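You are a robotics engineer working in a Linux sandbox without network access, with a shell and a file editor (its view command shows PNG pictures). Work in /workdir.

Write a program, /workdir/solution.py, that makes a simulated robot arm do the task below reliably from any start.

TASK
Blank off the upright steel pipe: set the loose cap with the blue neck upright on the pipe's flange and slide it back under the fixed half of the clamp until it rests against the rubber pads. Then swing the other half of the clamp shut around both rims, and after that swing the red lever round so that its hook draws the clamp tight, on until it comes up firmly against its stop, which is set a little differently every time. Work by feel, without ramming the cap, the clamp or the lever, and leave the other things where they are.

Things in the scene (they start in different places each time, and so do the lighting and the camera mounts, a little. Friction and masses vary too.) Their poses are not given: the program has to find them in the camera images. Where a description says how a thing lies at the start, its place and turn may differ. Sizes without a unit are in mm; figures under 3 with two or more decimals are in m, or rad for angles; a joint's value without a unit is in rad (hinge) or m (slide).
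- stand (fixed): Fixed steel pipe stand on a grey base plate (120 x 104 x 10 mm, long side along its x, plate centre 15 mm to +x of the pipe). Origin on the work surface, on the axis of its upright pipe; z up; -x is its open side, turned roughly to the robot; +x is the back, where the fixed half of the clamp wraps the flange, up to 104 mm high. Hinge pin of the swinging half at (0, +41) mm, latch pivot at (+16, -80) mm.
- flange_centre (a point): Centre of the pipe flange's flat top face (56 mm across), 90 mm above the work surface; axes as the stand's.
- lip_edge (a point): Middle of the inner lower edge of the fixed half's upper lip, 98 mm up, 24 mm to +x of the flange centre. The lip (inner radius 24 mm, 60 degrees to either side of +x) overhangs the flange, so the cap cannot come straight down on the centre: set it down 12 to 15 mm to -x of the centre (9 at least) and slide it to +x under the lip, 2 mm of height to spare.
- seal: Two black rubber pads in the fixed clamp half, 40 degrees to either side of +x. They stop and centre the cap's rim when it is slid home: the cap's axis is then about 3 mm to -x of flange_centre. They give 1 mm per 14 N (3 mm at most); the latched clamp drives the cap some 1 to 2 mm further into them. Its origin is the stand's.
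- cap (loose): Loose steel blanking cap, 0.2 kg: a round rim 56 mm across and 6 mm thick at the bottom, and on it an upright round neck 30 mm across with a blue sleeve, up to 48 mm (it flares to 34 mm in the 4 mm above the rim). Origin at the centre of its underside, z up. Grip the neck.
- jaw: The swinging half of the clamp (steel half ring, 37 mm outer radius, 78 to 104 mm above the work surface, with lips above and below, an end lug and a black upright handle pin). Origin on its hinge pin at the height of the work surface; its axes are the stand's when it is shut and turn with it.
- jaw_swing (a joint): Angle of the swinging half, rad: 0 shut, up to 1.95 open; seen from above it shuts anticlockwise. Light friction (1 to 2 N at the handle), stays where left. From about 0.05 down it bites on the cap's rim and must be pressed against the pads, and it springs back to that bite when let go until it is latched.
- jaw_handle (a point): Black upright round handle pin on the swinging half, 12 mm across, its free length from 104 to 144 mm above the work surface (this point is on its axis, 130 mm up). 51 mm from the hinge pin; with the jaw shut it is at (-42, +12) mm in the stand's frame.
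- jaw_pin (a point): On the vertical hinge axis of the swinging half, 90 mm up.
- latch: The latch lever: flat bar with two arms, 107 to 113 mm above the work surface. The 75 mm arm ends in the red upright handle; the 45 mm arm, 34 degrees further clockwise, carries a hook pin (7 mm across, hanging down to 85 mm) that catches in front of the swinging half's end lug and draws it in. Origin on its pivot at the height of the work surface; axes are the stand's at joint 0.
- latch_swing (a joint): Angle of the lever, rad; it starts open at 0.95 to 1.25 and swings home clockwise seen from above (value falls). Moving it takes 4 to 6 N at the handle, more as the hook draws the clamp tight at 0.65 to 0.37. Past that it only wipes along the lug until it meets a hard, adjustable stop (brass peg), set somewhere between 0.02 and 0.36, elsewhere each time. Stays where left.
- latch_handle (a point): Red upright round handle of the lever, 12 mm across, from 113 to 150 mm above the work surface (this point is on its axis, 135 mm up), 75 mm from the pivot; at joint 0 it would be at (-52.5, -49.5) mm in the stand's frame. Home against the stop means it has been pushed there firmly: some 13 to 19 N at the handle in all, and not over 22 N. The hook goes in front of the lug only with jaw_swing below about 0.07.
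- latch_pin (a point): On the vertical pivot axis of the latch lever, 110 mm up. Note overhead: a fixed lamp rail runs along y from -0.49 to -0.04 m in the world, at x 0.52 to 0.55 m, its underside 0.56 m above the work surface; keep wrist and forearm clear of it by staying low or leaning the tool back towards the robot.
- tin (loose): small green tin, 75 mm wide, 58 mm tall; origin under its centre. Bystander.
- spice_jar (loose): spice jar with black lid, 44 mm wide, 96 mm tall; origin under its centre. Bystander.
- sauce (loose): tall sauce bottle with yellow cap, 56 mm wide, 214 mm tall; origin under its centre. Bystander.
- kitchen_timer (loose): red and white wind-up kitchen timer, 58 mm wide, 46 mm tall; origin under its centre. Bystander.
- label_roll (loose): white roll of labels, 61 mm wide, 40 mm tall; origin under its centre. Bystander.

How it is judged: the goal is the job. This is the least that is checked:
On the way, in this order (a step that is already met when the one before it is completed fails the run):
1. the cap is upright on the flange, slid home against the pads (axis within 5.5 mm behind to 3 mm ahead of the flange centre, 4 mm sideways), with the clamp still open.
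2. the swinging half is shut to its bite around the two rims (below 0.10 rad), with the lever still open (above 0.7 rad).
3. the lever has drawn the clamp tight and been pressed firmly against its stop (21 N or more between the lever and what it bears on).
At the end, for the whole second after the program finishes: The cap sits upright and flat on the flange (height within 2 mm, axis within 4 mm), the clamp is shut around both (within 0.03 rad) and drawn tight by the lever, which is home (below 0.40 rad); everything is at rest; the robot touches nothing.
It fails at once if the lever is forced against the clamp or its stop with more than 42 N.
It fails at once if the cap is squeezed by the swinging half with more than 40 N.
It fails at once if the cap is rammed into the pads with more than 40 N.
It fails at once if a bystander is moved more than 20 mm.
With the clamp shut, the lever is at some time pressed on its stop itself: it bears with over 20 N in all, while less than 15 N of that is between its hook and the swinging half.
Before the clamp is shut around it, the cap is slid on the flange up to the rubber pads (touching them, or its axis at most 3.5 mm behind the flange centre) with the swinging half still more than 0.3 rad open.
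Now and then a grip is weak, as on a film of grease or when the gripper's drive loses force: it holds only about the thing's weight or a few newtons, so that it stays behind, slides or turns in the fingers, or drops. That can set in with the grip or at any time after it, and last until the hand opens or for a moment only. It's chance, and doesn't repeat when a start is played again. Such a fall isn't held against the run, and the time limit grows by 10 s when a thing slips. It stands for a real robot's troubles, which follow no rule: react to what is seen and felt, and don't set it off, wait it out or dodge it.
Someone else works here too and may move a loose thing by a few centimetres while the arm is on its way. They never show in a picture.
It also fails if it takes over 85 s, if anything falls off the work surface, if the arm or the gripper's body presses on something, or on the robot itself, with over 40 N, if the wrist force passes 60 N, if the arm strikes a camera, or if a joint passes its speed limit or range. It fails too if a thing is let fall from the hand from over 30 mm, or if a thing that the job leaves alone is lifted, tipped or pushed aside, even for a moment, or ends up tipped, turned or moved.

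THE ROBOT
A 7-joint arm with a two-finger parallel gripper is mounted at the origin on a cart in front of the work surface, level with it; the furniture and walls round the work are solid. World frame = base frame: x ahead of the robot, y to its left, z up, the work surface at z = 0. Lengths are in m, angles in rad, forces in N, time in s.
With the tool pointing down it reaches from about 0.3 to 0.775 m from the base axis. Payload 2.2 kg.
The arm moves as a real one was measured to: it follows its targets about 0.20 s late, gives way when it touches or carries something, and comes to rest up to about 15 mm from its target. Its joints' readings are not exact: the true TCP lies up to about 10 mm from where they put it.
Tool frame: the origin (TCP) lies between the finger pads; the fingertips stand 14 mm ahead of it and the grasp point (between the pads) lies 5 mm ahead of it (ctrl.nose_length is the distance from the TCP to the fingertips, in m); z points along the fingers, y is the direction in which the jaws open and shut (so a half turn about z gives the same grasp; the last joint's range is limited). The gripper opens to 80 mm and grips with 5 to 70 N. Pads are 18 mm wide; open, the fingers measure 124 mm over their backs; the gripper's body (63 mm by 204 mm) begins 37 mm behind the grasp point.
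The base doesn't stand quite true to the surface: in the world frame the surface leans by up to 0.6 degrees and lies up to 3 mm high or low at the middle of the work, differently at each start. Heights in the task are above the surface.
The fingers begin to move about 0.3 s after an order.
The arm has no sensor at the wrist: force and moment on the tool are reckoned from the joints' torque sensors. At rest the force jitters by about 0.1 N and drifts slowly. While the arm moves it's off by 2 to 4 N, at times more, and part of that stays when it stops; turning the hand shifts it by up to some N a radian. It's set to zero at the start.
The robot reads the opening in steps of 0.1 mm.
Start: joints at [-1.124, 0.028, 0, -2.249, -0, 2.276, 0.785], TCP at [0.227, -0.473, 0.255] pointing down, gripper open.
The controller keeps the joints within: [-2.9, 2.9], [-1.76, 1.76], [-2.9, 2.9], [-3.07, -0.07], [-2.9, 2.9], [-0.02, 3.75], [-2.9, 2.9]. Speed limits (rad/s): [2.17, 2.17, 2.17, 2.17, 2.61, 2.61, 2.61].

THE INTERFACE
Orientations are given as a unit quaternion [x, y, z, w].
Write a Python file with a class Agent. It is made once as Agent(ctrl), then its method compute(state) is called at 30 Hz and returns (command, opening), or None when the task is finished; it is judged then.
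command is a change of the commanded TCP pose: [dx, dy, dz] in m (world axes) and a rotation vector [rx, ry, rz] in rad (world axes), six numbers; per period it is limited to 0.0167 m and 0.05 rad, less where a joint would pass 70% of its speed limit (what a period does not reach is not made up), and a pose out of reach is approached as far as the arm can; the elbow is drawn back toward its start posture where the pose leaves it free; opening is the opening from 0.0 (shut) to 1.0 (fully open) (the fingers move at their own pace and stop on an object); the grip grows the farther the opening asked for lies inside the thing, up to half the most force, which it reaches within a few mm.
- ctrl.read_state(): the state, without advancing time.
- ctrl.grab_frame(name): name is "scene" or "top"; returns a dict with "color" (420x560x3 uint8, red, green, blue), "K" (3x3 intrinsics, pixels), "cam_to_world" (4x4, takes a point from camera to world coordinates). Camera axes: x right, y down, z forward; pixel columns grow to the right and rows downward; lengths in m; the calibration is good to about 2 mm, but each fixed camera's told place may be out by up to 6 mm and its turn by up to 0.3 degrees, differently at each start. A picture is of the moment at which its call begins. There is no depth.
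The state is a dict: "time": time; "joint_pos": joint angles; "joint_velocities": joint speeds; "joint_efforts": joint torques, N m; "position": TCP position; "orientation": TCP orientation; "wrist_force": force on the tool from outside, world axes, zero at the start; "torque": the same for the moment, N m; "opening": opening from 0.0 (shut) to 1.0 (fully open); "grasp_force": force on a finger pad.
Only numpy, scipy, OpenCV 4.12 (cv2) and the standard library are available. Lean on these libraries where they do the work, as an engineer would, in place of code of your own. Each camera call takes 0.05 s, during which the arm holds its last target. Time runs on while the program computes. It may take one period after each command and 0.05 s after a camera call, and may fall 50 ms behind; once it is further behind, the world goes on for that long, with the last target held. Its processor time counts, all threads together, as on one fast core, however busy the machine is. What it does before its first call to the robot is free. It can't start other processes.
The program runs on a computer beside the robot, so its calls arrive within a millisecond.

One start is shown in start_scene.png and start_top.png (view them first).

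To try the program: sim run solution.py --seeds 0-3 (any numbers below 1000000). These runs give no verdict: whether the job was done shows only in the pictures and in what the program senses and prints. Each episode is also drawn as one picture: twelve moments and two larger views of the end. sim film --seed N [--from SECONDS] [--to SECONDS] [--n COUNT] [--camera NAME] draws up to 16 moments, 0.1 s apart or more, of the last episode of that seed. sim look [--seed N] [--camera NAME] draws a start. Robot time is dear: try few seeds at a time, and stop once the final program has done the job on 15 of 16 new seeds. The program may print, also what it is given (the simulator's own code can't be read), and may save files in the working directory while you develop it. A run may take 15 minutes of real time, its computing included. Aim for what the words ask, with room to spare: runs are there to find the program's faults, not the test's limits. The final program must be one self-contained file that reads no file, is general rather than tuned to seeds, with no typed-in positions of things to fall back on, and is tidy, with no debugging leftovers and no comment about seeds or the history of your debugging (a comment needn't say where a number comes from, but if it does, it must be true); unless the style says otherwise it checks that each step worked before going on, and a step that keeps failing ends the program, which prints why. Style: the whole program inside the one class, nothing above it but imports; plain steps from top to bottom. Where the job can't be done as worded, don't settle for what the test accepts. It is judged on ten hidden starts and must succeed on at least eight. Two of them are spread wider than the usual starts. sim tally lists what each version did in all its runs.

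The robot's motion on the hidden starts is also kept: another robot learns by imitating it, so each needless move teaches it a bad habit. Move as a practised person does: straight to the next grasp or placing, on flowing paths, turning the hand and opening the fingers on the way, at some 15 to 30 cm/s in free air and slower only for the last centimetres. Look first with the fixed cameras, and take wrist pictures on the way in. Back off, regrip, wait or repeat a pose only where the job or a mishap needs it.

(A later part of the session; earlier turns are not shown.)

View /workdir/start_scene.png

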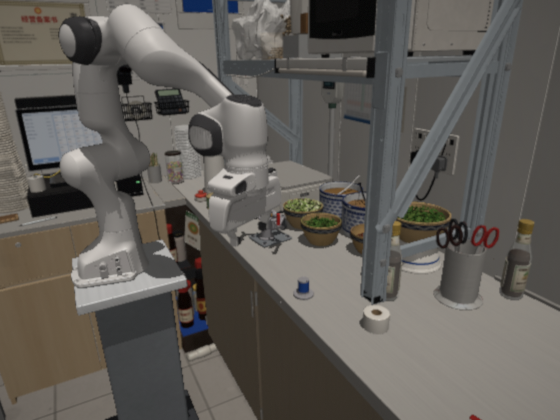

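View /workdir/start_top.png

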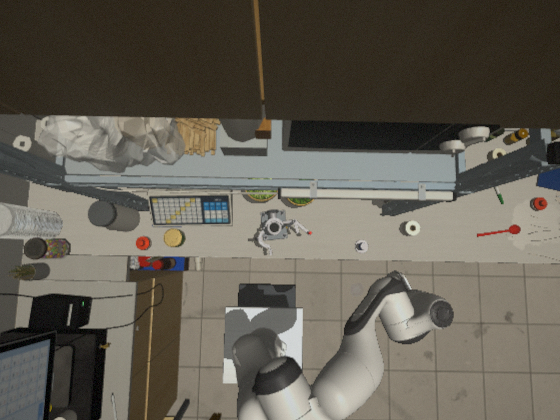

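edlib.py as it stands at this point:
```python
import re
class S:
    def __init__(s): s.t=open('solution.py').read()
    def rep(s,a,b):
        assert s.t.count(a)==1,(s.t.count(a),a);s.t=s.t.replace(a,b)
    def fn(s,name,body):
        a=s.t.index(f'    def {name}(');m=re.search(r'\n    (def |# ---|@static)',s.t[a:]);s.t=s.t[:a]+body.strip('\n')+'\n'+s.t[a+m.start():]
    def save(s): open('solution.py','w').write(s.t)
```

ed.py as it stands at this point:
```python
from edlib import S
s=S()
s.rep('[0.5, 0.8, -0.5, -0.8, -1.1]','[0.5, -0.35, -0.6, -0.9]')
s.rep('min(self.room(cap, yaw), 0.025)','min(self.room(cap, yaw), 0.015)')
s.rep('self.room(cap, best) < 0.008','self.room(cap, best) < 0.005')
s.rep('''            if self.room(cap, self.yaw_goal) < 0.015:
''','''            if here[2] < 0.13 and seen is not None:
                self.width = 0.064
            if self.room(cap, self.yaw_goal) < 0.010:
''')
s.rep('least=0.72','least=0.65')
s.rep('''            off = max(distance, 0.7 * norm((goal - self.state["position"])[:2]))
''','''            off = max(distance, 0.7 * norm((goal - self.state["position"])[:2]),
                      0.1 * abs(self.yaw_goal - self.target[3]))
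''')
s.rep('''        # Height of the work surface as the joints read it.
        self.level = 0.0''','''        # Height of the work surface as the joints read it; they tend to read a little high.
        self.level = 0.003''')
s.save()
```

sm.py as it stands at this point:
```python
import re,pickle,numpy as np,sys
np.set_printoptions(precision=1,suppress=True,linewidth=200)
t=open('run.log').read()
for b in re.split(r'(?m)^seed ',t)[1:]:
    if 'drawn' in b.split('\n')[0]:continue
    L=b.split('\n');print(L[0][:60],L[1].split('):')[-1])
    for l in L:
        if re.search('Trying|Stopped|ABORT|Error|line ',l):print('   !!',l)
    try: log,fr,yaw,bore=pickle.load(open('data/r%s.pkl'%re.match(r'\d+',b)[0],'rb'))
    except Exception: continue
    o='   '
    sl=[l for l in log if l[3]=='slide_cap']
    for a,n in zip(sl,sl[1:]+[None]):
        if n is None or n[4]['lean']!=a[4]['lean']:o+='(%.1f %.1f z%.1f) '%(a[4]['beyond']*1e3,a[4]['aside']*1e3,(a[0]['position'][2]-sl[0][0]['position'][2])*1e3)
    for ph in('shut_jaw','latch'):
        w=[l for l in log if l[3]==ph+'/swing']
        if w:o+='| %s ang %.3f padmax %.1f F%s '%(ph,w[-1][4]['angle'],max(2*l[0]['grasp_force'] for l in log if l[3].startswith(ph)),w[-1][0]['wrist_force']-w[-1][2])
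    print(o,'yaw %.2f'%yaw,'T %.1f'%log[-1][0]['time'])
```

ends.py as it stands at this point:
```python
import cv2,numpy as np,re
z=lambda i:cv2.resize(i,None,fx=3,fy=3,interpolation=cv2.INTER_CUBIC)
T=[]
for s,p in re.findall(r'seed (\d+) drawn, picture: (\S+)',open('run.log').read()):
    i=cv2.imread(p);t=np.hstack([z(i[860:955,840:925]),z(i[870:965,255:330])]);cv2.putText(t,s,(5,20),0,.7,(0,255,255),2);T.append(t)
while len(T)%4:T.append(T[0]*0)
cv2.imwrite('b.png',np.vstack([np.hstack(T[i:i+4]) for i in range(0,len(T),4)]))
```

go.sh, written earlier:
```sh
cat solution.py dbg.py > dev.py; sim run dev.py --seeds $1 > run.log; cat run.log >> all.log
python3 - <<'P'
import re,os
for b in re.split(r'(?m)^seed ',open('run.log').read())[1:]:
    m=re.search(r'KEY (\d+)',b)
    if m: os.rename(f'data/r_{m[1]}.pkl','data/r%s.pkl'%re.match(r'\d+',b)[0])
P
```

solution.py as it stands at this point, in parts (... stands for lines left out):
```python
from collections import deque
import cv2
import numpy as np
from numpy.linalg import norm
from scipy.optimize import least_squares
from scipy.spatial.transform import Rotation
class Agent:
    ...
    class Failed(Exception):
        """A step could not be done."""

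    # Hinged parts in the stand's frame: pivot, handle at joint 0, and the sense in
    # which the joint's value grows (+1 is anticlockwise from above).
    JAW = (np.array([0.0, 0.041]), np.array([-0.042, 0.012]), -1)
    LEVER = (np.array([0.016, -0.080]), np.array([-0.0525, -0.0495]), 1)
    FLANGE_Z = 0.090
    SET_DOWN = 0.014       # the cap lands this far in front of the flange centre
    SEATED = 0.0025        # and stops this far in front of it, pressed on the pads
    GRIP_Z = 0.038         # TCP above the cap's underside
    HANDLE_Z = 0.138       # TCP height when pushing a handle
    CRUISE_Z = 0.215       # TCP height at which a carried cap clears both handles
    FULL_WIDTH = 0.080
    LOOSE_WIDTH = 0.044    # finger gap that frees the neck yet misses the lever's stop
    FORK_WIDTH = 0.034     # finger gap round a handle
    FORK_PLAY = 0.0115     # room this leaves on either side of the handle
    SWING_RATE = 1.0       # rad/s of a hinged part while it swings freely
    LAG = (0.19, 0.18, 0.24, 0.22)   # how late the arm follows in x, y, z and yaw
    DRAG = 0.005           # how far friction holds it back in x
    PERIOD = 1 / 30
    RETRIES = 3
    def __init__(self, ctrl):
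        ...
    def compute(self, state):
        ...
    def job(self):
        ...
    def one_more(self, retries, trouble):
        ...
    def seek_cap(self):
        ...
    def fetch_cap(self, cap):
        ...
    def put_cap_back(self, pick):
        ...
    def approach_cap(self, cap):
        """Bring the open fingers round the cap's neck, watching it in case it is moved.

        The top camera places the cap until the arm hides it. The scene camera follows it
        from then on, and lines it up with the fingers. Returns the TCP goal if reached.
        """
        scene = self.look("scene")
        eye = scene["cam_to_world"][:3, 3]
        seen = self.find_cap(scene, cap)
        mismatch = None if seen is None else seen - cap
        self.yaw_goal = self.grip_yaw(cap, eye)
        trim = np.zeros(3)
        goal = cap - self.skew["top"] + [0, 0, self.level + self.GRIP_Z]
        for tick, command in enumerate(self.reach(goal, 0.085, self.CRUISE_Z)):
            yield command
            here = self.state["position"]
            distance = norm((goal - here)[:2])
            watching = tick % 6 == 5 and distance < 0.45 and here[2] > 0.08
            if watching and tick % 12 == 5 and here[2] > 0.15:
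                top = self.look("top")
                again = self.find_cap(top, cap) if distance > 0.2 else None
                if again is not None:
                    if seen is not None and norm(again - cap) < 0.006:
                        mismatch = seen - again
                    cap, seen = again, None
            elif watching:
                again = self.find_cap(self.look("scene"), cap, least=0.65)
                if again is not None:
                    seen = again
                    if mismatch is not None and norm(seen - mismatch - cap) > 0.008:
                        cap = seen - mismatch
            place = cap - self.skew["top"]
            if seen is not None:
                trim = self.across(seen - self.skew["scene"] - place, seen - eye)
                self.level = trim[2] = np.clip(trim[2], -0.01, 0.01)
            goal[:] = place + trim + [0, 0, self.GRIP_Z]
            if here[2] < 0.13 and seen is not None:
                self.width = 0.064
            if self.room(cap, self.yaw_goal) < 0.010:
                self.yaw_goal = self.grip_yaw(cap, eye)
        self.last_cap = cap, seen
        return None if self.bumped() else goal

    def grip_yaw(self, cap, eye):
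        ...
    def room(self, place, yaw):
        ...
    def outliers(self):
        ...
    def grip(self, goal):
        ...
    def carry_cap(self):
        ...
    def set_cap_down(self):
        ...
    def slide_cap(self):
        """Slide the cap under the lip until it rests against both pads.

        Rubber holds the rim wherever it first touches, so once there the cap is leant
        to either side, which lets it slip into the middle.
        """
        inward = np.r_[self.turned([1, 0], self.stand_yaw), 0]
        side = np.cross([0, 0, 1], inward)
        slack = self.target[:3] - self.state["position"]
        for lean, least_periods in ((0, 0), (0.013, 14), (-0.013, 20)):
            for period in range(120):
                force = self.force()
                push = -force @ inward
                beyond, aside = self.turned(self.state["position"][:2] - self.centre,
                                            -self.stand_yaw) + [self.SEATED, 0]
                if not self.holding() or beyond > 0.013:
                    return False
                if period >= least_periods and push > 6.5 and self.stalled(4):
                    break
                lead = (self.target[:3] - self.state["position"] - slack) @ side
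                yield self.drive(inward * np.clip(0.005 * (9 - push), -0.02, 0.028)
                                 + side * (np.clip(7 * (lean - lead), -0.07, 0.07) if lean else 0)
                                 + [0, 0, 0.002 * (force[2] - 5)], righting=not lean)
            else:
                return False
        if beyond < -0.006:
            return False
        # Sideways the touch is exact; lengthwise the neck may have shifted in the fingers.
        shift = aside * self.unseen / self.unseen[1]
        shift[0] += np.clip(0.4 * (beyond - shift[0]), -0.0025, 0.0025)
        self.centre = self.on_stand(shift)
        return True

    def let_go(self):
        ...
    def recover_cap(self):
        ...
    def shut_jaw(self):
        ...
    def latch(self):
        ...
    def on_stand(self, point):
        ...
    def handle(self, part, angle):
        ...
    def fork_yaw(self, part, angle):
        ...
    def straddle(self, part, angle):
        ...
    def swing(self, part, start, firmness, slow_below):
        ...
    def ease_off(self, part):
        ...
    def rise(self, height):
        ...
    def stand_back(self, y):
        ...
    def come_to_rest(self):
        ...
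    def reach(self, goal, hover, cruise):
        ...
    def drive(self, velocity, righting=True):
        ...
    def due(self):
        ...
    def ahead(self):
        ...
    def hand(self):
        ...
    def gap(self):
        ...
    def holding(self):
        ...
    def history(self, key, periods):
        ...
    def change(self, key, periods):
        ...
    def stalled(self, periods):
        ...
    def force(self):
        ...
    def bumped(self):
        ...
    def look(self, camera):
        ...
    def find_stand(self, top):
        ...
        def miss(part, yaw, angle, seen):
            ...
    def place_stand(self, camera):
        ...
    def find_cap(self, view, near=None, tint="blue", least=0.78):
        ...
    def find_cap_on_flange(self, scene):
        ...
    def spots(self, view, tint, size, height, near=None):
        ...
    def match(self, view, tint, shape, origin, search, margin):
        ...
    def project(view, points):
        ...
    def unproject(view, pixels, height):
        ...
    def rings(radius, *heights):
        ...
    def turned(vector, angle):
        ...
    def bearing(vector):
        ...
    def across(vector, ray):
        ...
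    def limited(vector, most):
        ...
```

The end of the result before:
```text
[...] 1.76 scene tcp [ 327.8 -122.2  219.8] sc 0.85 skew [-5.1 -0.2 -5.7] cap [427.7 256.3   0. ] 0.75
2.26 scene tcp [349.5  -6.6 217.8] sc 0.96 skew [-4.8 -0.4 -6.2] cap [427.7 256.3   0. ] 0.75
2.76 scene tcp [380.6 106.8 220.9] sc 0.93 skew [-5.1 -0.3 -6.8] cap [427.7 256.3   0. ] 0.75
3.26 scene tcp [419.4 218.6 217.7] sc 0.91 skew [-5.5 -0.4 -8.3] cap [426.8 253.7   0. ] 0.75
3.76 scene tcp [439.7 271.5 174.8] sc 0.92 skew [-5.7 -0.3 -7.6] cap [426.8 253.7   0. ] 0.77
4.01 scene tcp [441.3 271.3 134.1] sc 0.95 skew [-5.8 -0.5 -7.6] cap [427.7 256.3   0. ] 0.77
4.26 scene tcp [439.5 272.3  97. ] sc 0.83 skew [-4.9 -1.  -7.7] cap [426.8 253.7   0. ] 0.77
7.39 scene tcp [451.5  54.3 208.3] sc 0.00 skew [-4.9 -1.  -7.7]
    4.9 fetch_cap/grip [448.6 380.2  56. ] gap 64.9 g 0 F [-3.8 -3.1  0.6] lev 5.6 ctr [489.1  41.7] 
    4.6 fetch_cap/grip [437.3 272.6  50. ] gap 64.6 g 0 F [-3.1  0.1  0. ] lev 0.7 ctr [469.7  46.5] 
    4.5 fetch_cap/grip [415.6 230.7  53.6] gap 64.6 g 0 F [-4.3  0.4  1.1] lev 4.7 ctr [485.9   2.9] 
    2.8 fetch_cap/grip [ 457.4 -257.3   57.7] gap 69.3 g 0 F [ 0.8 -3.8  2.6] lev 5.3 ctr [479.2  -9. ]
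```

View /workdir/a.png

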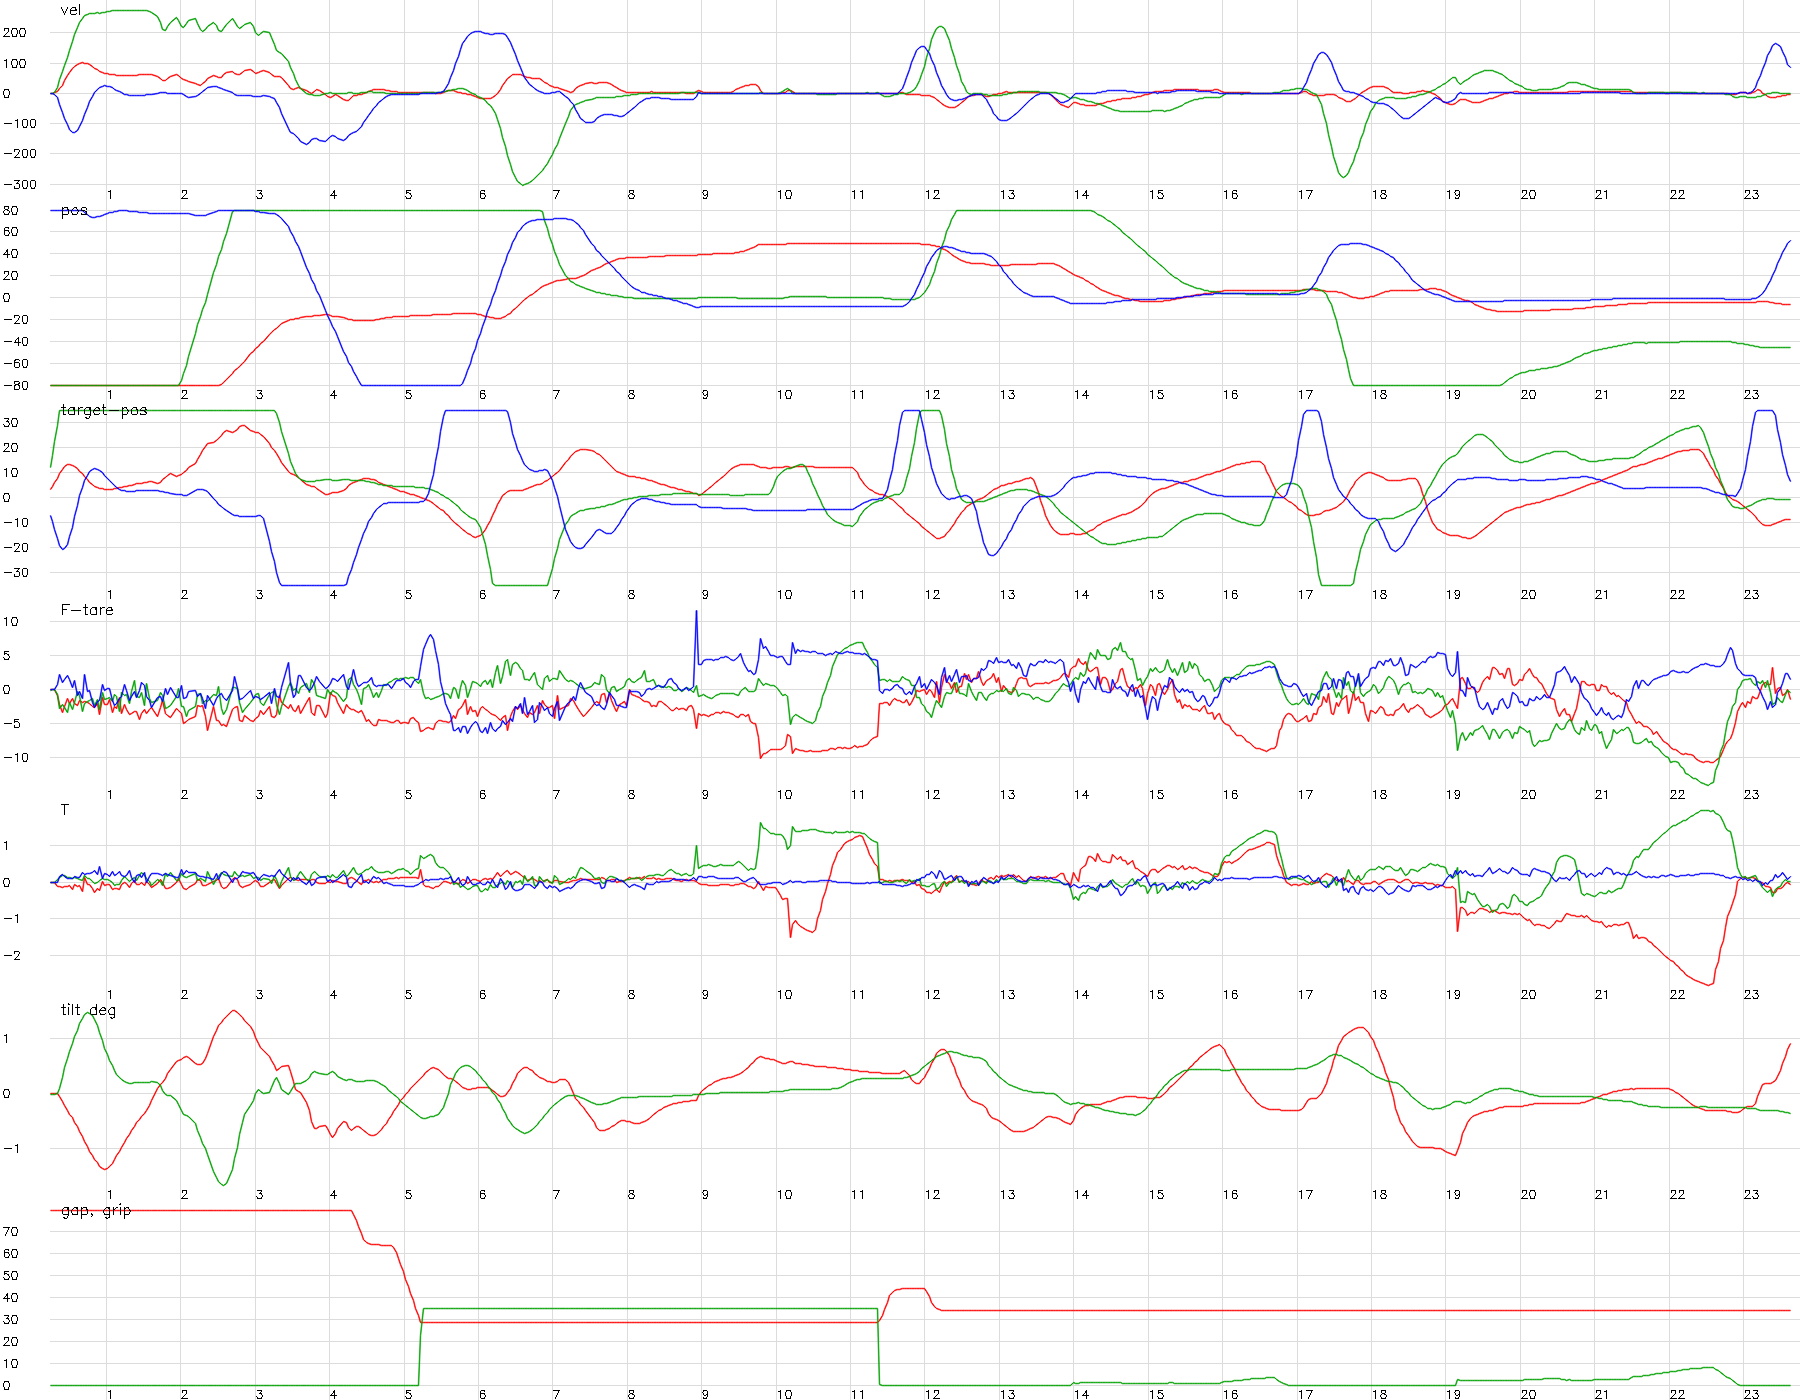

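```bash
cd /workdir; cat > ed.py <<'E'
from edlib import S
s=S()
s.rep('''            goal[:] = place + trim + [0, 0, self.GRIP_Z]
''','''            # Grip just short of the axis, as sliding home will press the neck back.
            goal[:] = place + trim + [*self.turned([-0.002, 0], self.yaw_goal), self.GRIP_Z]
''')
s.rep('SET_DOWN = 0.014','SET_DOWN = 0.013')
s.rep('beyond < -0.006','beyond < -0.007')
s.save()
E
python3 ed.py; cat >> dbg.py <<'E'

Logged=Agent
class Agent(Logged):
    def room(s,p,y):
        return 0 if y>-.2 and norm(s.state['position'][:2]-p[:2])<.08 else super().room(p,y)
E
sh go.sh 31,12,11; cp dbg0.py dbg.py; python3 sm.py; sed -n '400,$p' solution.py; awk 'length>100' solution.py
```

```text
31: ran (25.47 s, 0.12 s of it while the program computed)  {'wrist_N': 16.06, 'joint_speed': 0.66}; upsets: ['cap was moved 18 mm at 2.8 s']
   (-0.7 0.2 z0.1) (-0.2 0.7 z0.2) (0.0 -0.4 z0.4) | shut_jaw ang 0.033 padmax 6.6 F[-7.4  3.6  2.9] | latch ang 0.017 padmax 15.8 F[ -8.2 -14.3   2.3]  yaw -0.03 T 24.1
12: ran (24.48 s, 0.1 s of it while the program computed)  {'wrist_N': 16.4, 'joint_speed': 0.61}
   (0.3 0.4 z0.2) (1.3 0.8 z0.4) (1.6 -0.4 z0.5) | shut_jaw ang 0.049 padmax 6.7 F[ 0.   6.1 -1.1] | latch ang 0.254 padmax 16.0 F[ -8.6 -15.8   3.9]  yaw -0.16 T 23.1
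11: ran (22.58 s, 0.13 s of it while the program computed)  {'wrist_N': 16.23, 'joint_speed': 0.57}
   (-1.9 0.2 z0.0) (-1.3 0.7 z0.2) (1.6 -3.2 z0.3) | shut_jaw ang 0.002 padmax 6.4 F[-4.2  7.1  4.8] | latch ang 0.245 padmax 16.0 F[ -2.8 -18.6   1.2]  yaw -0.26 T 21.2
                flow += (self.turned(lead, sense * (angle - before)) - lead) / self.dt
            crossing = np.clip(12 * (self.DRAG * np.tanh(onward[0] / 0.1) - drag), -0.04, 0.04)
            flow[0] += crossing
            before, drag = angle, drag + crossing * self.dt
            self.yaw_goal = self.fork_yaw(part, min(start, angle - 0.2 * speed / radius))
            yield self.drive(np.r_[flow, climb])
        return felt, False

    def ease_off(self, part):
        """Take the load off a handle and bring the pad away from it."""
        goal = self.state["position"] + self.hand().apply([0, part[2] * 0.008, 0])
        while norm(goal - self.target[:3]) > 0.003:
            yield self.drive(self.limited(8 * (goal - self.target[:3]), 0.1))

    # ------------------------------------------------------------------ moving

    def rise(self, height):
        """Go straight up, aiming a little towards the base because the arm drifts outwards."""
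        while self.ahead()[2] < self.level + height:
            yield self.drive(np.r_[self.limited(-self.state["position"][:2], 0.025), 0.18])

    def stand_back(self, y):
        """Draw the hand in close to the base, out of the cameras' view of the work."""
        yield from self.reach(np.r_[0.32, y, self.CRUISE_Z], self.CRUISE_Z, self.CRUISE_Z)

    def come_to_rest(self):
        while norm(self.velocity) > 0 or norm(self.ahead() - self.state["position"]) > 0.001:
            yield self.drive(np.zeros(3))

    def reach(self, goal, hover, cruise):
        """Arch over to a goal, which may shift meanwhile; sink below hover once lined up.

        Ends early if the hand comes down on something.
        """
        for _ in range(360):
            here = self.ahead()
            way = (goal - here)[:2]
            distance = norm(way)
            off = max(distance, 0.7 * norm((goal - self.state["position"])[:2]),
                      0.1 * abs(self.yaw_goal - self.target[3]))
            if off < 0.003 and abs(goal[2] - here[2]) < 0.004:
                return
            if self.velocity[2] < 0 and self.bumped():
                return
            climb = np.interp(off, [0.004, 0.008, 0.05],
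                              [goal[2], self.level + hover, self.level + cruise]) - here[2]
            pace = min(np.sqrt(0.8 * distance), 5 * distance,
                       np.interp(climb, [0.02, 0.14], [0.27, 0.08]))
            yield self.drive(np.r_[way * pace / max(distance, 1e-6),
                                   np.clip(5 * climb, -0.15, 0.22)])
        raise self.Failed("the arm does not get to its goal")

    def drive(self, velocity, righting=True):
        """One period's command: ease into a velocity, keep the hand upright, turn it."""
        dt = self.dt
        self.velocity += self.limited(velocity - self.velocity, 1.0 * dt)
        move = self.limited(self.velocity * dt, 0.016)
        rate = np.clip(5 * (self.yaw_goal - self.target[3]), -1.2, 1.2)
        self.yaw_rate += np.clip(rate - self.yaw_rate, -5 * dt, 5 * dt)
        turn = np.clip(self.yaw_rate * dt, -0.045, 0.045)
        upright = Rotation.from_euler("xz", [np.pi, self.due()[3]])
        twist = 1.5 * dt * righting * (upright * self.hand().inv()).as_rotvec() + [0, 0, turn]
        self.target += np.r_[move, turn]
        self.sent.append([self.state["time"] + self.PERIOD, *self.target])
        return np.r_[move, twist], self.width / self.FULL_WIDTH

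    def due(self):
        """The earlier target that the lagging arm is following just now."""
        times, *columns = np.transpose(self.sent)
        return np.array([np.interp(self.state["time"] - lag, times, column)
                         for lag, column in zip(self.LAG, columns)])

    def ahead(self):
        """Where the TCP will be once the arm has caught up with its commands."""
        return self.state["position"] + (self.target - self.due())[:3]

    # ------------------------------------------------------------------ feeling

    def hand(self):
        return Rotation.from_quat(self.state["orientation"])

    def gap(self):
        return self.state["opening"] * self.FULL_WIDTH

    def holding(self):
        return self.width == 0 and 0.026 < self.gap() < 0.036

    def history(self, key, periods):
        return np.array([state[key] for state in self.recent][-periods:])

    def change(self, key, periods):
        return self.state[key] - self.history(key, periods + 1)[0]

    def stalled(self, periods):
        return norm(self.change("position", periods)[:2]) < 0.003 * periods * self.PERIOD

    def force(self):
        return self.history("wrist_force", 3).mean(axis=0) - self.tare

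    def bumped(self):
        return self.force()[2] > 14

    # ------------------------------------------------------------------ seeing

    def look(self, camera):
        """Take a picture, and measure the camera's skew on the hand if that shows."""
        state = self.ctrl.read_state()
        view = dict(self.ctrl.grab_frame(camera))
        red, green, blue = cv2.split(view["color"].astype(np.float32))
        view["grey"] = (red + green + blue) / 3
        view["blue"] = ((blue - (red + green) / 2) / (view["grey"] + 20)).clip(-0.25)
        view["navy"] = np.minimum(blue - red, blue + red - 2 * green).clip(0) / (view["grey"] + 20)
        view["red"] = (red - np.maximum(green, blue)) / (view["grey"] + 60)
        view["black"] = 40 / (np.maximum(np.maximum(red, green), blue) + 20)
        tcp, hand = state["position"], Rotation.from_quat(state["orientation"])
        if camera == "top":
            # The dark round cover on top of the wrist shows a little off the tool's axis.
            cover = tcp + hand.apply([0, 0, -0.274])
            cover[:2] += self.turned([0.005, -0.003], self.bearing(tcp))
            seen, score = self.match(view, "grey", [(self.rings(0.034, 0), -1)], cover, 0.025, 1)
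            if score > 0.6:
                self.skew["top"] = seen - cover
        elif self.gap() > 0.07:
            eye = view["cam_to_world"][:3, 3]
            pad = tcp + hand.apply([0, -state["opening"] * self.FULL_WIDTH / 2 - 0.005, 0.005])
            box = hand.apply([[x, y, z] for x in (-0.009, 0.009) for y in (-0.004, 0.004)
                              for z in (-0.009, 0.009)])
            seen, score = self.match(view, "black", [(box, 1)], pad, 0.02, 2)
            if score > 0.75:
                self.skew["scene"] = self.across(seen - pad, seen - eye)
        return view

    def find_stand(self, top):
        """Find the pipe's dark bore and both handles; they give the stand's pose."""
        pin = [(self.rings(0.006, -0.018, 0.018), 1)]
        mouth = [(self.rings(0.028, 0), -0.1), (self.rings(0.019, 0), 1)]
        bores = [self.match(top, "black", mouth, spot, 0.012, 0)
                 for spot in self.spots(top, "black", 3.0, self.FLANGE_Z)]
        reds = [self.match(top, "red", pin, spot, 0.008, 4)
                for spot in self.spots(top, "red", 1.0, 0.132)]
        pairs = [(a + b, bore, red) for bore, a in bores for red, b in reds
                 if min(a, b) > 0.7 and 0.115 < norm((red - bore)[:2]) < 0.152]
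        if not pairs:
            raise self.Failed("the stand is not to be seen")
        _, self.bore, red = max(pairs, key=lambda pair: pair[0])
        self.centre = self.bore[:2]

        def miss(part, yaw, angle, seen):
            return self.centre + self.turned(self.handle(part, angle), yaw) - seen[:2]

        self.stand_yaw, lever = least_squares(
            lambda x: 1e3 * miss(self.LEVER, *x, red), [0, 1.1]).x
        angles = np.linspace(0.9, 2.05, 40)
        arc = np.array([[*self.on_stand(self.handle(self.JAW, a)), 0.126] for a in angles])
        pixels = self.project(top, arc)[None].astype(np.float32)
        darkest = cv2.remap(top["black"], pixels, None, cv2.INTER_LINEAR).argmax()
        black, _ = self.match(top, "black", pin, arc[darkest], 0.005, 1)
        fit = least_squares(lambda x: 1e3 * np.r_[miss(self.LEVER, x[0], x[1], red),
                                                  miss(self.JAW, x[0], x[2], black)],
                            [self.stand_yaw, lever, angles[darkest]])
        self.stand_yaw, self.lever_angle, self.jaw_angle = fit.x

    def place_stand(self, camera):
        """Refine where the stand is as the joints read it, with the hand close by."""
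        view = self.look(camera)
        if camera == "top":
            self.centre = (self.bore - self.skew["top"])[:2]
            return
        red = np.r_[self.on_stand(self.handle(self.LEVER, self.lever_angle)), self.level + 0.132]
        pin = [(self.rings(0.006, -0.018, 0.018), 1)]
        seen, score = self.match(view, "red", pin, red + self.skew["scene"], 0.015, 3)
        ray = (red - view["cam_to_world"][:3, 3])[:2]
        if score > 0.7:
            self.centre = self.centre + self.across((seen - self.skew["scene"] - red)[:2], ray)
            self.unseen = self.turned(ray, -self.stand_yaw)

    def find_cap(self, view, near=None, tint="blue", least=0.78):
        """The upright cap's place as this camera sees it, or None."""
        base = 0 if near is None else near[2]
        shape = [(self.rings(0.028, 0, 0.006), 0.15), (self.rings(0.015, 0.010, 0.046), 1),
                 (self.rings(0.015, 0.046, 0.048), 0.15)]
        found = [self.match(view, tint, shape, np.r_[spot[:2], base], 0.02, 2)
                 for spot in self.spots(view, tint, 1.5, base + 0.028, near)]
        place, score = max(found, key=lambda item: item[1], default=(None, 0))
        return place if score > least else None

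    def find_cap_on_flange(self, scene):
        """How far along the stand's x the cap stands on the flange, or None if it does not."""
        flange = np.r_[self.centre, self.level + self.FLANGE_Z] + self.skew["scene"]
        seen = self.find_cap(scene, flange, "navy", 0.55)
        if seen is None:
            return None
        ray = (seen - scene["cam_to_world"][:3, 3])[:2]
        axes = np.c_[self.turned([1, 0], self.stand_yaw), ray / norm(ray)]
        offset, depth = np.linalg.solve(axes, (seen - flange)[:2])
        return offset if -0.03 < offset < 0.01 and abs(depth) < 0.04 else None

    def spots(self, view, tint, size, height, near=None):
        """The strongest blobs of a tint within the arm's reach, as points at a height."""
        image = cv2.GaussianBlur(view[tint], (0, 0), size)
        image -= cv2.blur(image, (int(8 * size) + 1,) * 2)
        rows, columns = np.nonzero((image == cv2.dilate(image, np.ones((9, 9)))) & (image > 0.02))
        order = np.argsort(-image[rows, columns])
        points = self.unproject(view, np.c_[columns, rows][order], height)
        keep = (points[:, 0] > 0.25) & (norm(points[:, :2], axis=1) < 0.775)
        if near is None:
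            return points[keep][:100]
        return points[keep & (norm((points - near)[:, :2], axis=1) < 0.12)][:5]

    def match(self, view, tint, shape, origin, search, margin):
        """Draw a shape as the camera would see it and slide it over the picture.

        The shape is a list of (corners of a convex body about the origin, shade). Returns
        the origin that fits best, at the same height, and the correlation there.
        """
        zoom = 4
        outlines = [self.project(view, origin + corners) for corners, _ in shape]
        low = np.floor(np.vstack(outlines).min(axis=0)) - margin
        size = (np.ceil(np.vstack(outlines).max(axis=0)) + margin + 1 - low).astype(int)
        drawing = np.zeros(size[::-1] * zoom, np.float32)
        for outline, (_, shade) in zip(outlines, shape):
            corners = np.round(((outline - low + 0.5) * zoom - 0.5) * 16).astype(np.int32)
            cv2.fillConvexPoly(drawing, cv2.convexHull(corners), shade, shift=4)
        drawing = cv2.GaussianBlur(drawing, (0, 0), 0.6 * zoom)
        slack = int(np.ceil(search * view["K"][0, 0] / norm(origin - view["cam_to_world"][:3, 3])))
        patch = cv2.getRectSubPix(view[tint], (size + 2 * slack).tolist(),
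                                  (low + (size - 1) / 2).tolist())
        patch = cv2.resize(patch, None, fx=zoom, fy=zoom, interpolation=cv2.INTER_CUBIC)
        _, score, _, best = cv2.minMaxLoc(cv2.matchTemplate(patch, drawing, cv2.TM_CCOEFF_NORMED))
        pixel = self.project(view, origin[None]) + np.array(best) / zoom - slack
        return self.unproject(view, pixel, origin[2])[0], score

    # ------------------------------------------------------------------ geometry

    @staticmethod
    def project(view, points):
        pose = view["cam_to_world"]
        rays = (points - pose[:3, 3]) @ pose[:3, :3] @ view["K"].T
        return rays[:, :2] / rays[:, 2:]

    @staticmethod
    def unproject(view, pixels, height):
        pose = view["cam_to_world"]
        rays = np.c_[pixels, np.ones(len(pixels))] @ np.linalg.inv(view["K"]).T @ pose[:3, :3].T
        return pose[:3, 3] + rays * (height - pose[2, 3]) / rays[:, 2:]

    @staticmethod
    def rings(radius, *heights):
        return np.array([[radius * np.cos(a), radius * np.sin(a), z]
                         for z in heights for a in np.arange(24) * np.pi / 12])

    @staticmethod
    def turned(vector, angle):
        cos, sin = np.cos(angle), np.sin(angle)
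        return np.array([[cos, -sin], [sin, cos]]) @ vector

    @staticmethod
    def bearing(vector):
        return np.arctan2(vector[1], vector[0])

    @staticmethod
    def across(vector, ray):
        return vector - ray * (vector @ ray) / (ray @ ray)

    @staticmethod
    def limited(vector, most):
        return vector * min(1.0, most / max(norm(vector), 1e-9))
```

```bash
cd /workdir; sed -i 's/np.linspace(0.9, 2.05, 40)/np.linspace(0.8, 2.05, 44)/' solution.py; sim run solution.py --seeds 2000-2007 > f1.log; grep -v drawn f1.log | sed 's/peaks.*limit)://' ; if ! grep -qi "stopped\|error" f1.log; then sim run solution.py --seeds 2008-2015 > f2.log; grep -v drawn f2.log | sed 's/peaks.*limit)://'; fi; cat f1.log f2.log > run.log; python3 ends.py
```

View /workdir/b.png

```text
seed 2000: ran (22.77 s, 0.11 s of it while the program computed)
   {'wrist_N': 15.98, 'joint_speed': 0.56}; upsets: ['cap was moved 18 mm at 0.6 s']
seed 2001: ran (25.28 s, 0.1 s of it while the program computed)
   {'wrist_N': 15.58, 'joint_speed': 0.59}
seed 2002: ran (24.74 s, 0.09 s of it while the program computed)
   {'wrist_N': 15.9, 'joint_speed': 0.58}
seed 2003: ran (22.95 s, 0.1 s of it while the program computed)
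   {'wrist_N': 16.02, 'joint_speed': 0.56}
seed 2004: ran (25.66 s, 0.12 s of it while the program computed)
   {'wrist_N': 16.03, 'joint_speed': 0.58}; upsets: ['cap was moved 35 mm at 3.3 s']
seed 2005: ran (22.3 s, 0.15 s of it while the program computed)
   {'wrist_N': 16.26, 'joint_speed': 0.53}; upsets: ['cap was moved 27 mm at 1.2 s']
seed 2006: ran (22.92 s, 0.12 s of it while the program computed)
   {'wrist_N': 15.92, 'joint_speed': 0.56}; upsets: ['cap was moved 24 mm at 1.0 s']
seed 2007: ran (27.27 s, 0.17 s of it while the program computed)
   {'wrist_N': 16.01, 'joint_speed': 0.55}; upsets: ['cap was moved 34 mm at 0.8 s']
  printed:
    Trying again: the cap is not held fast
8 run
seed 2008: ran (25.9 s, 0.12 s of it while the program computed)
   {'wrist_N': 15.66, 'joint_speed': 0.6}
seed 2009: ran (25.25 s, 0.12 s of it while the program computed)
   {'wrist_N': 15.98, 'joint_speed': 0.58}; upsets: ['cap was moved 31 mm at 2.9 s']
seed 2010: ran (22.78 s, 0.12 s of it while the program computed)
   {'wrist_N': 16.27, 'joint_speed': 0.57}
seed 2011: ran (22.86 s, 0.11 s of it while the program computed)
   {'wrist_N': 16.36, 'joint_speed': 0.57}; upsets: ['cap was moved 30 mm at 1.3 s']
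seed 2012: ran (25.4 s, 0.12 s of it while the program computed)
   {'wrist_N': 15.95, 'joint_speed': 0.59}
seed 2013: ran (27.55 s, 0.17 s of it while the program computed)
   {'wrist_N': 16.94, 'joint_speed': 0.56}; upsets: ['cap was moved 24 mm at 2.7 s']
  printed:
    Trying again: the cap is not held fast
seed 2014: ran (22.11 s, 0.12 s of it while the program computed)
   {'wrist_N': 15.96, 'joint_speed': 0.56}; upsets: ['cap was moved 28 mm at 0.7 s']
seed 2015: ran (23.22 s, 0.13 s of it while the program computed)
   {'wrist_N': 15.95, 'joint_speed': 0.56}; upsets: ['cap was moved 31 mm at 0.9 s']
8 run
```

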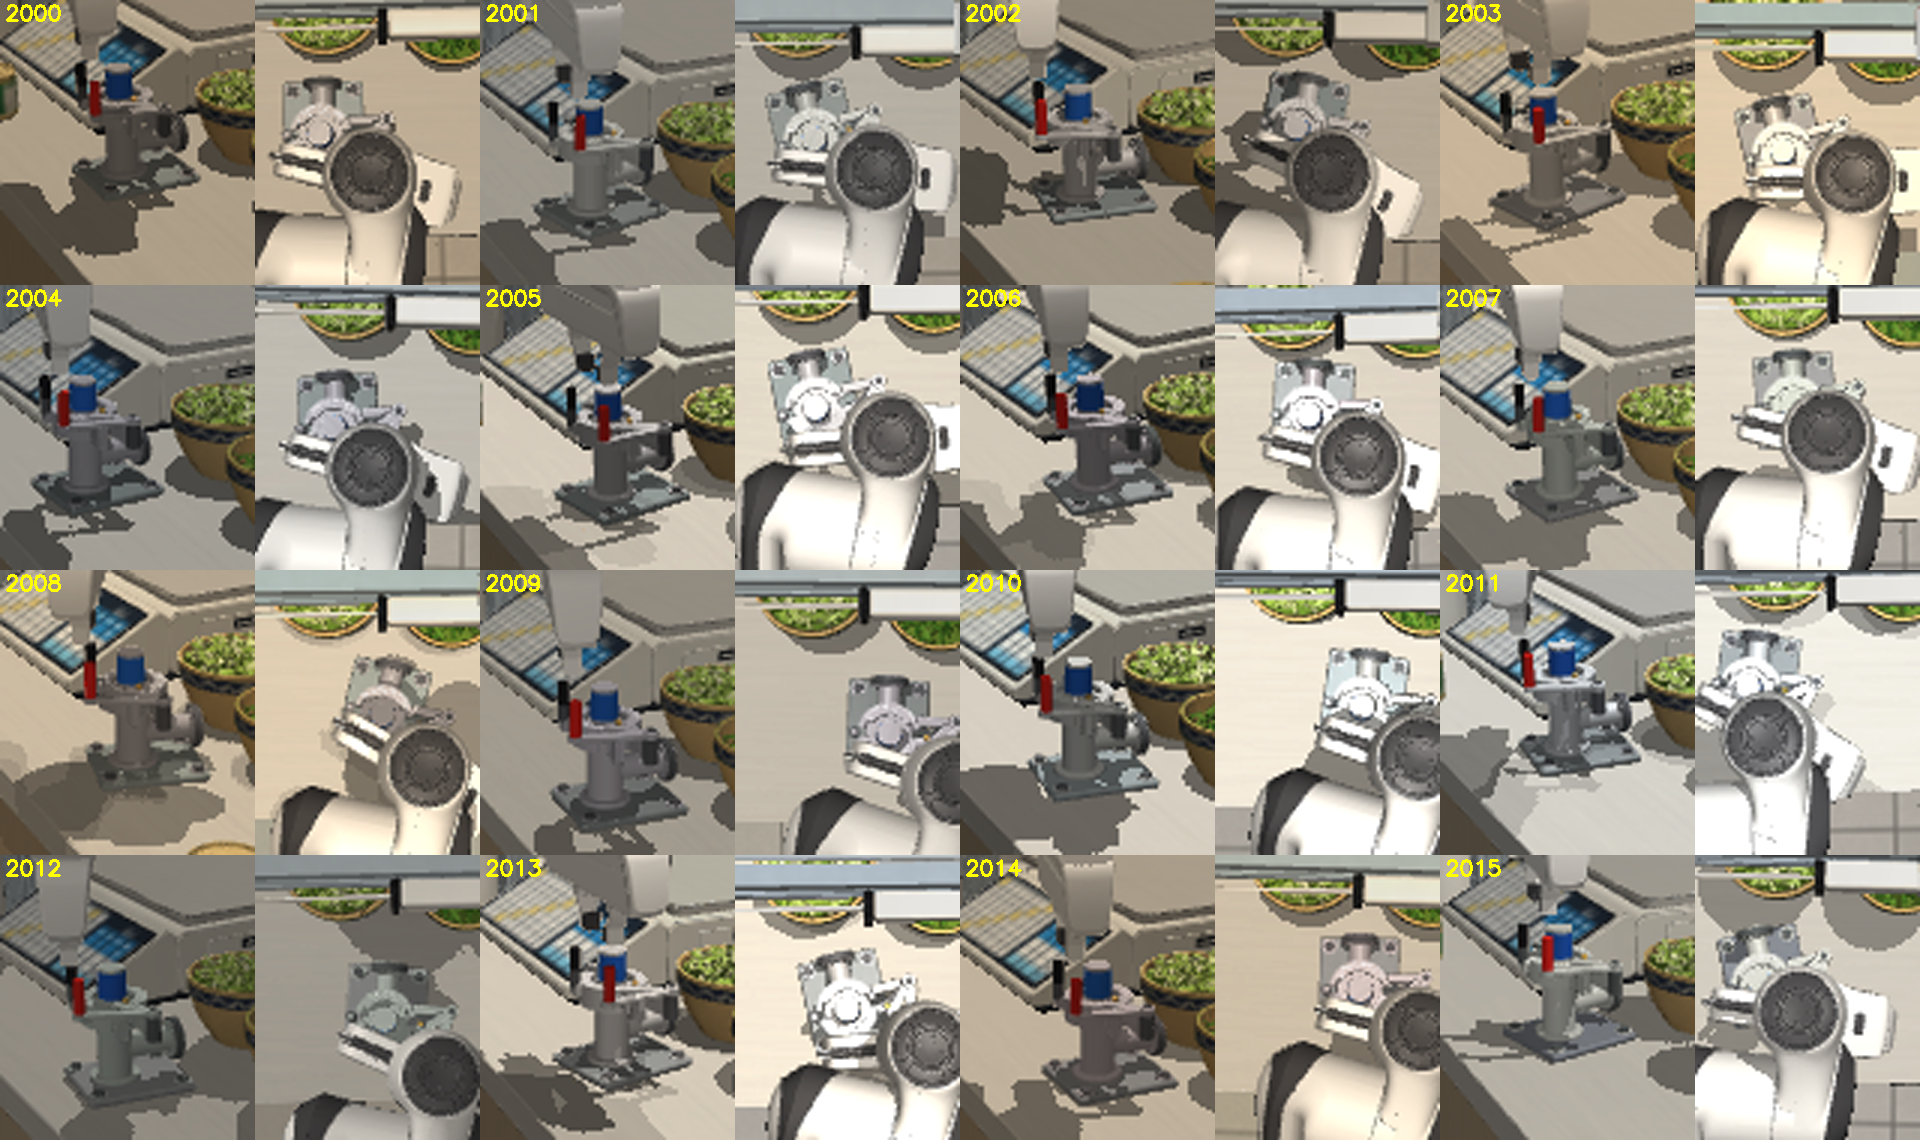

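```bash
cd /workdir; a=$(sim film --seed 2007 --from 2.4 --to 6.9 --n 16 | awk '{print $2}'); b=$(sim film --seed 2013 --from 4.2 --to 8.7 --n 16| awk '{print $2}'); python3 - $a $b <<'E'
import cv2,sys,numpy as np
R=[]
for p,(x,y) in zip(sys.argv[1:],((132,115),(95,75))):
    i=cv2.imread(p);T=[cv2.resize(i[r*225+y:r*225+y+56,c*300+x:c*300+x+56],None,fx=4,fy=4,interpolation=cv2.INTER_CUBIC) for r in range(4) for c in range(4)]
    R+=[np.hstack(T[:8]),np.hstack(T[8:])]
cv2.imwrite('b.png',np.vstack(R))
E
sim tally | tail -8
```

View /workdir/b.png

```text
version 9, dev.py: 4 runs, on seeds 20,23,25,30; peak wrist force 18 N, highest fall 0 mm, largest shift of a thing to be left alone 0 mm
version 10, dev.py: 8 runs, on seeds 0-7; peak wrist force 20 N, highest fall 574 mm, largest shift of a thing to be left alone 0 mm
version 11, dev.py: 8 runs, on seeds 100-107; peak wrist force 16 N, highest fall 1 mm, largest shift of a thing to be left alone 0 mm
version 12, dev.py: 4 runs, on seeds 12,18,26,105; peak wrist force 2 N, highest fall 0 mm, largest shift of a thing to be left alone 0 mm
version 13, dev.py: 4 runs, on seeds 12,18,26,105; peak wrist force 22 N, highest fall 0 mm, largest shift of a thing to be left alone 0 mm
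version 14, dev.py: 4 runs, on seeds 12,18,31,105; peak wrist force 16 N, highest fall 0 mm, largest shift of a thing to be left alone 0 mm
version 15, dev.py: 3 runs, on seeds 11-12,31; peak wrist force 16 N, highest fall 0 mm, largest shift of a thing to be left alone 0 mm
version 16, solution.py as it stands: 16 runs, on seeds 2000-2015; peak wrist force 17 N, highest fall 0 mm, largest shift of a thing to be left alone 0 mm
```

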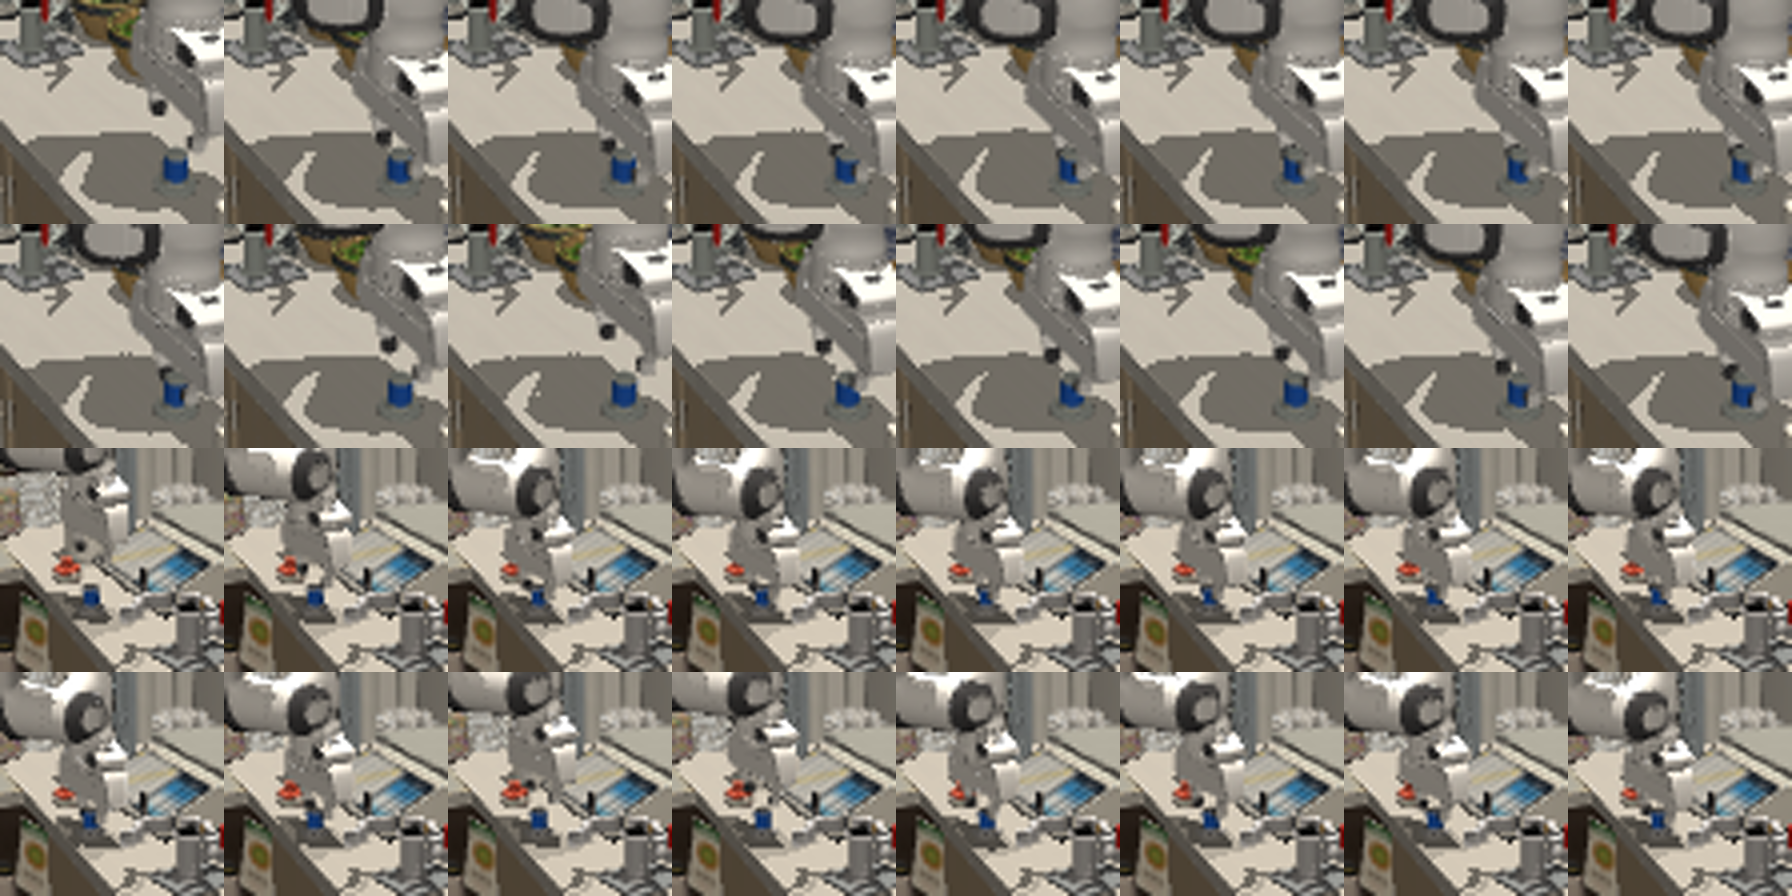

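```bash
cd /workdir; python3 - <<'E'
import pickle,glob
o=[]
for p in sorted(glob.glob('data/r[0-9]*.pkl')):
    log=pickle.load(open(p,'rb'))[0]
    i=next((i for i in range(1,len(log)) if log[i-1][3]=='fetch_cap/grip' and log[i][3]!=log[i-1][3]),None)
    if i:o.append(round(min(l[0]['grasp_force'] for l in log[i+1:i+15])))
print(len(o),sorted(o))
E
mkdir -p dev; mv cal.py chk.py dbg*.py dev.py ed*.py ends.py fit.py go.sh grab.py inj.py off.py pl.py probe.py rad.py ren.py sm.py util.py *.log a.png b.png data dev/; rm -rf __pycache__; ls
```

```text
34 [10, 35, 35, 35, 35, 35, 35, 35, 35, 35, 35, 35, 35, 35, 35, 35, 35, 35, 35, 35, 35, 35, 35, 35, 35, 35, 35, 35, 35, 35, 35, 35, 35, 35]
dev
pics
solution.py
start_scene.png
start_top.png
```

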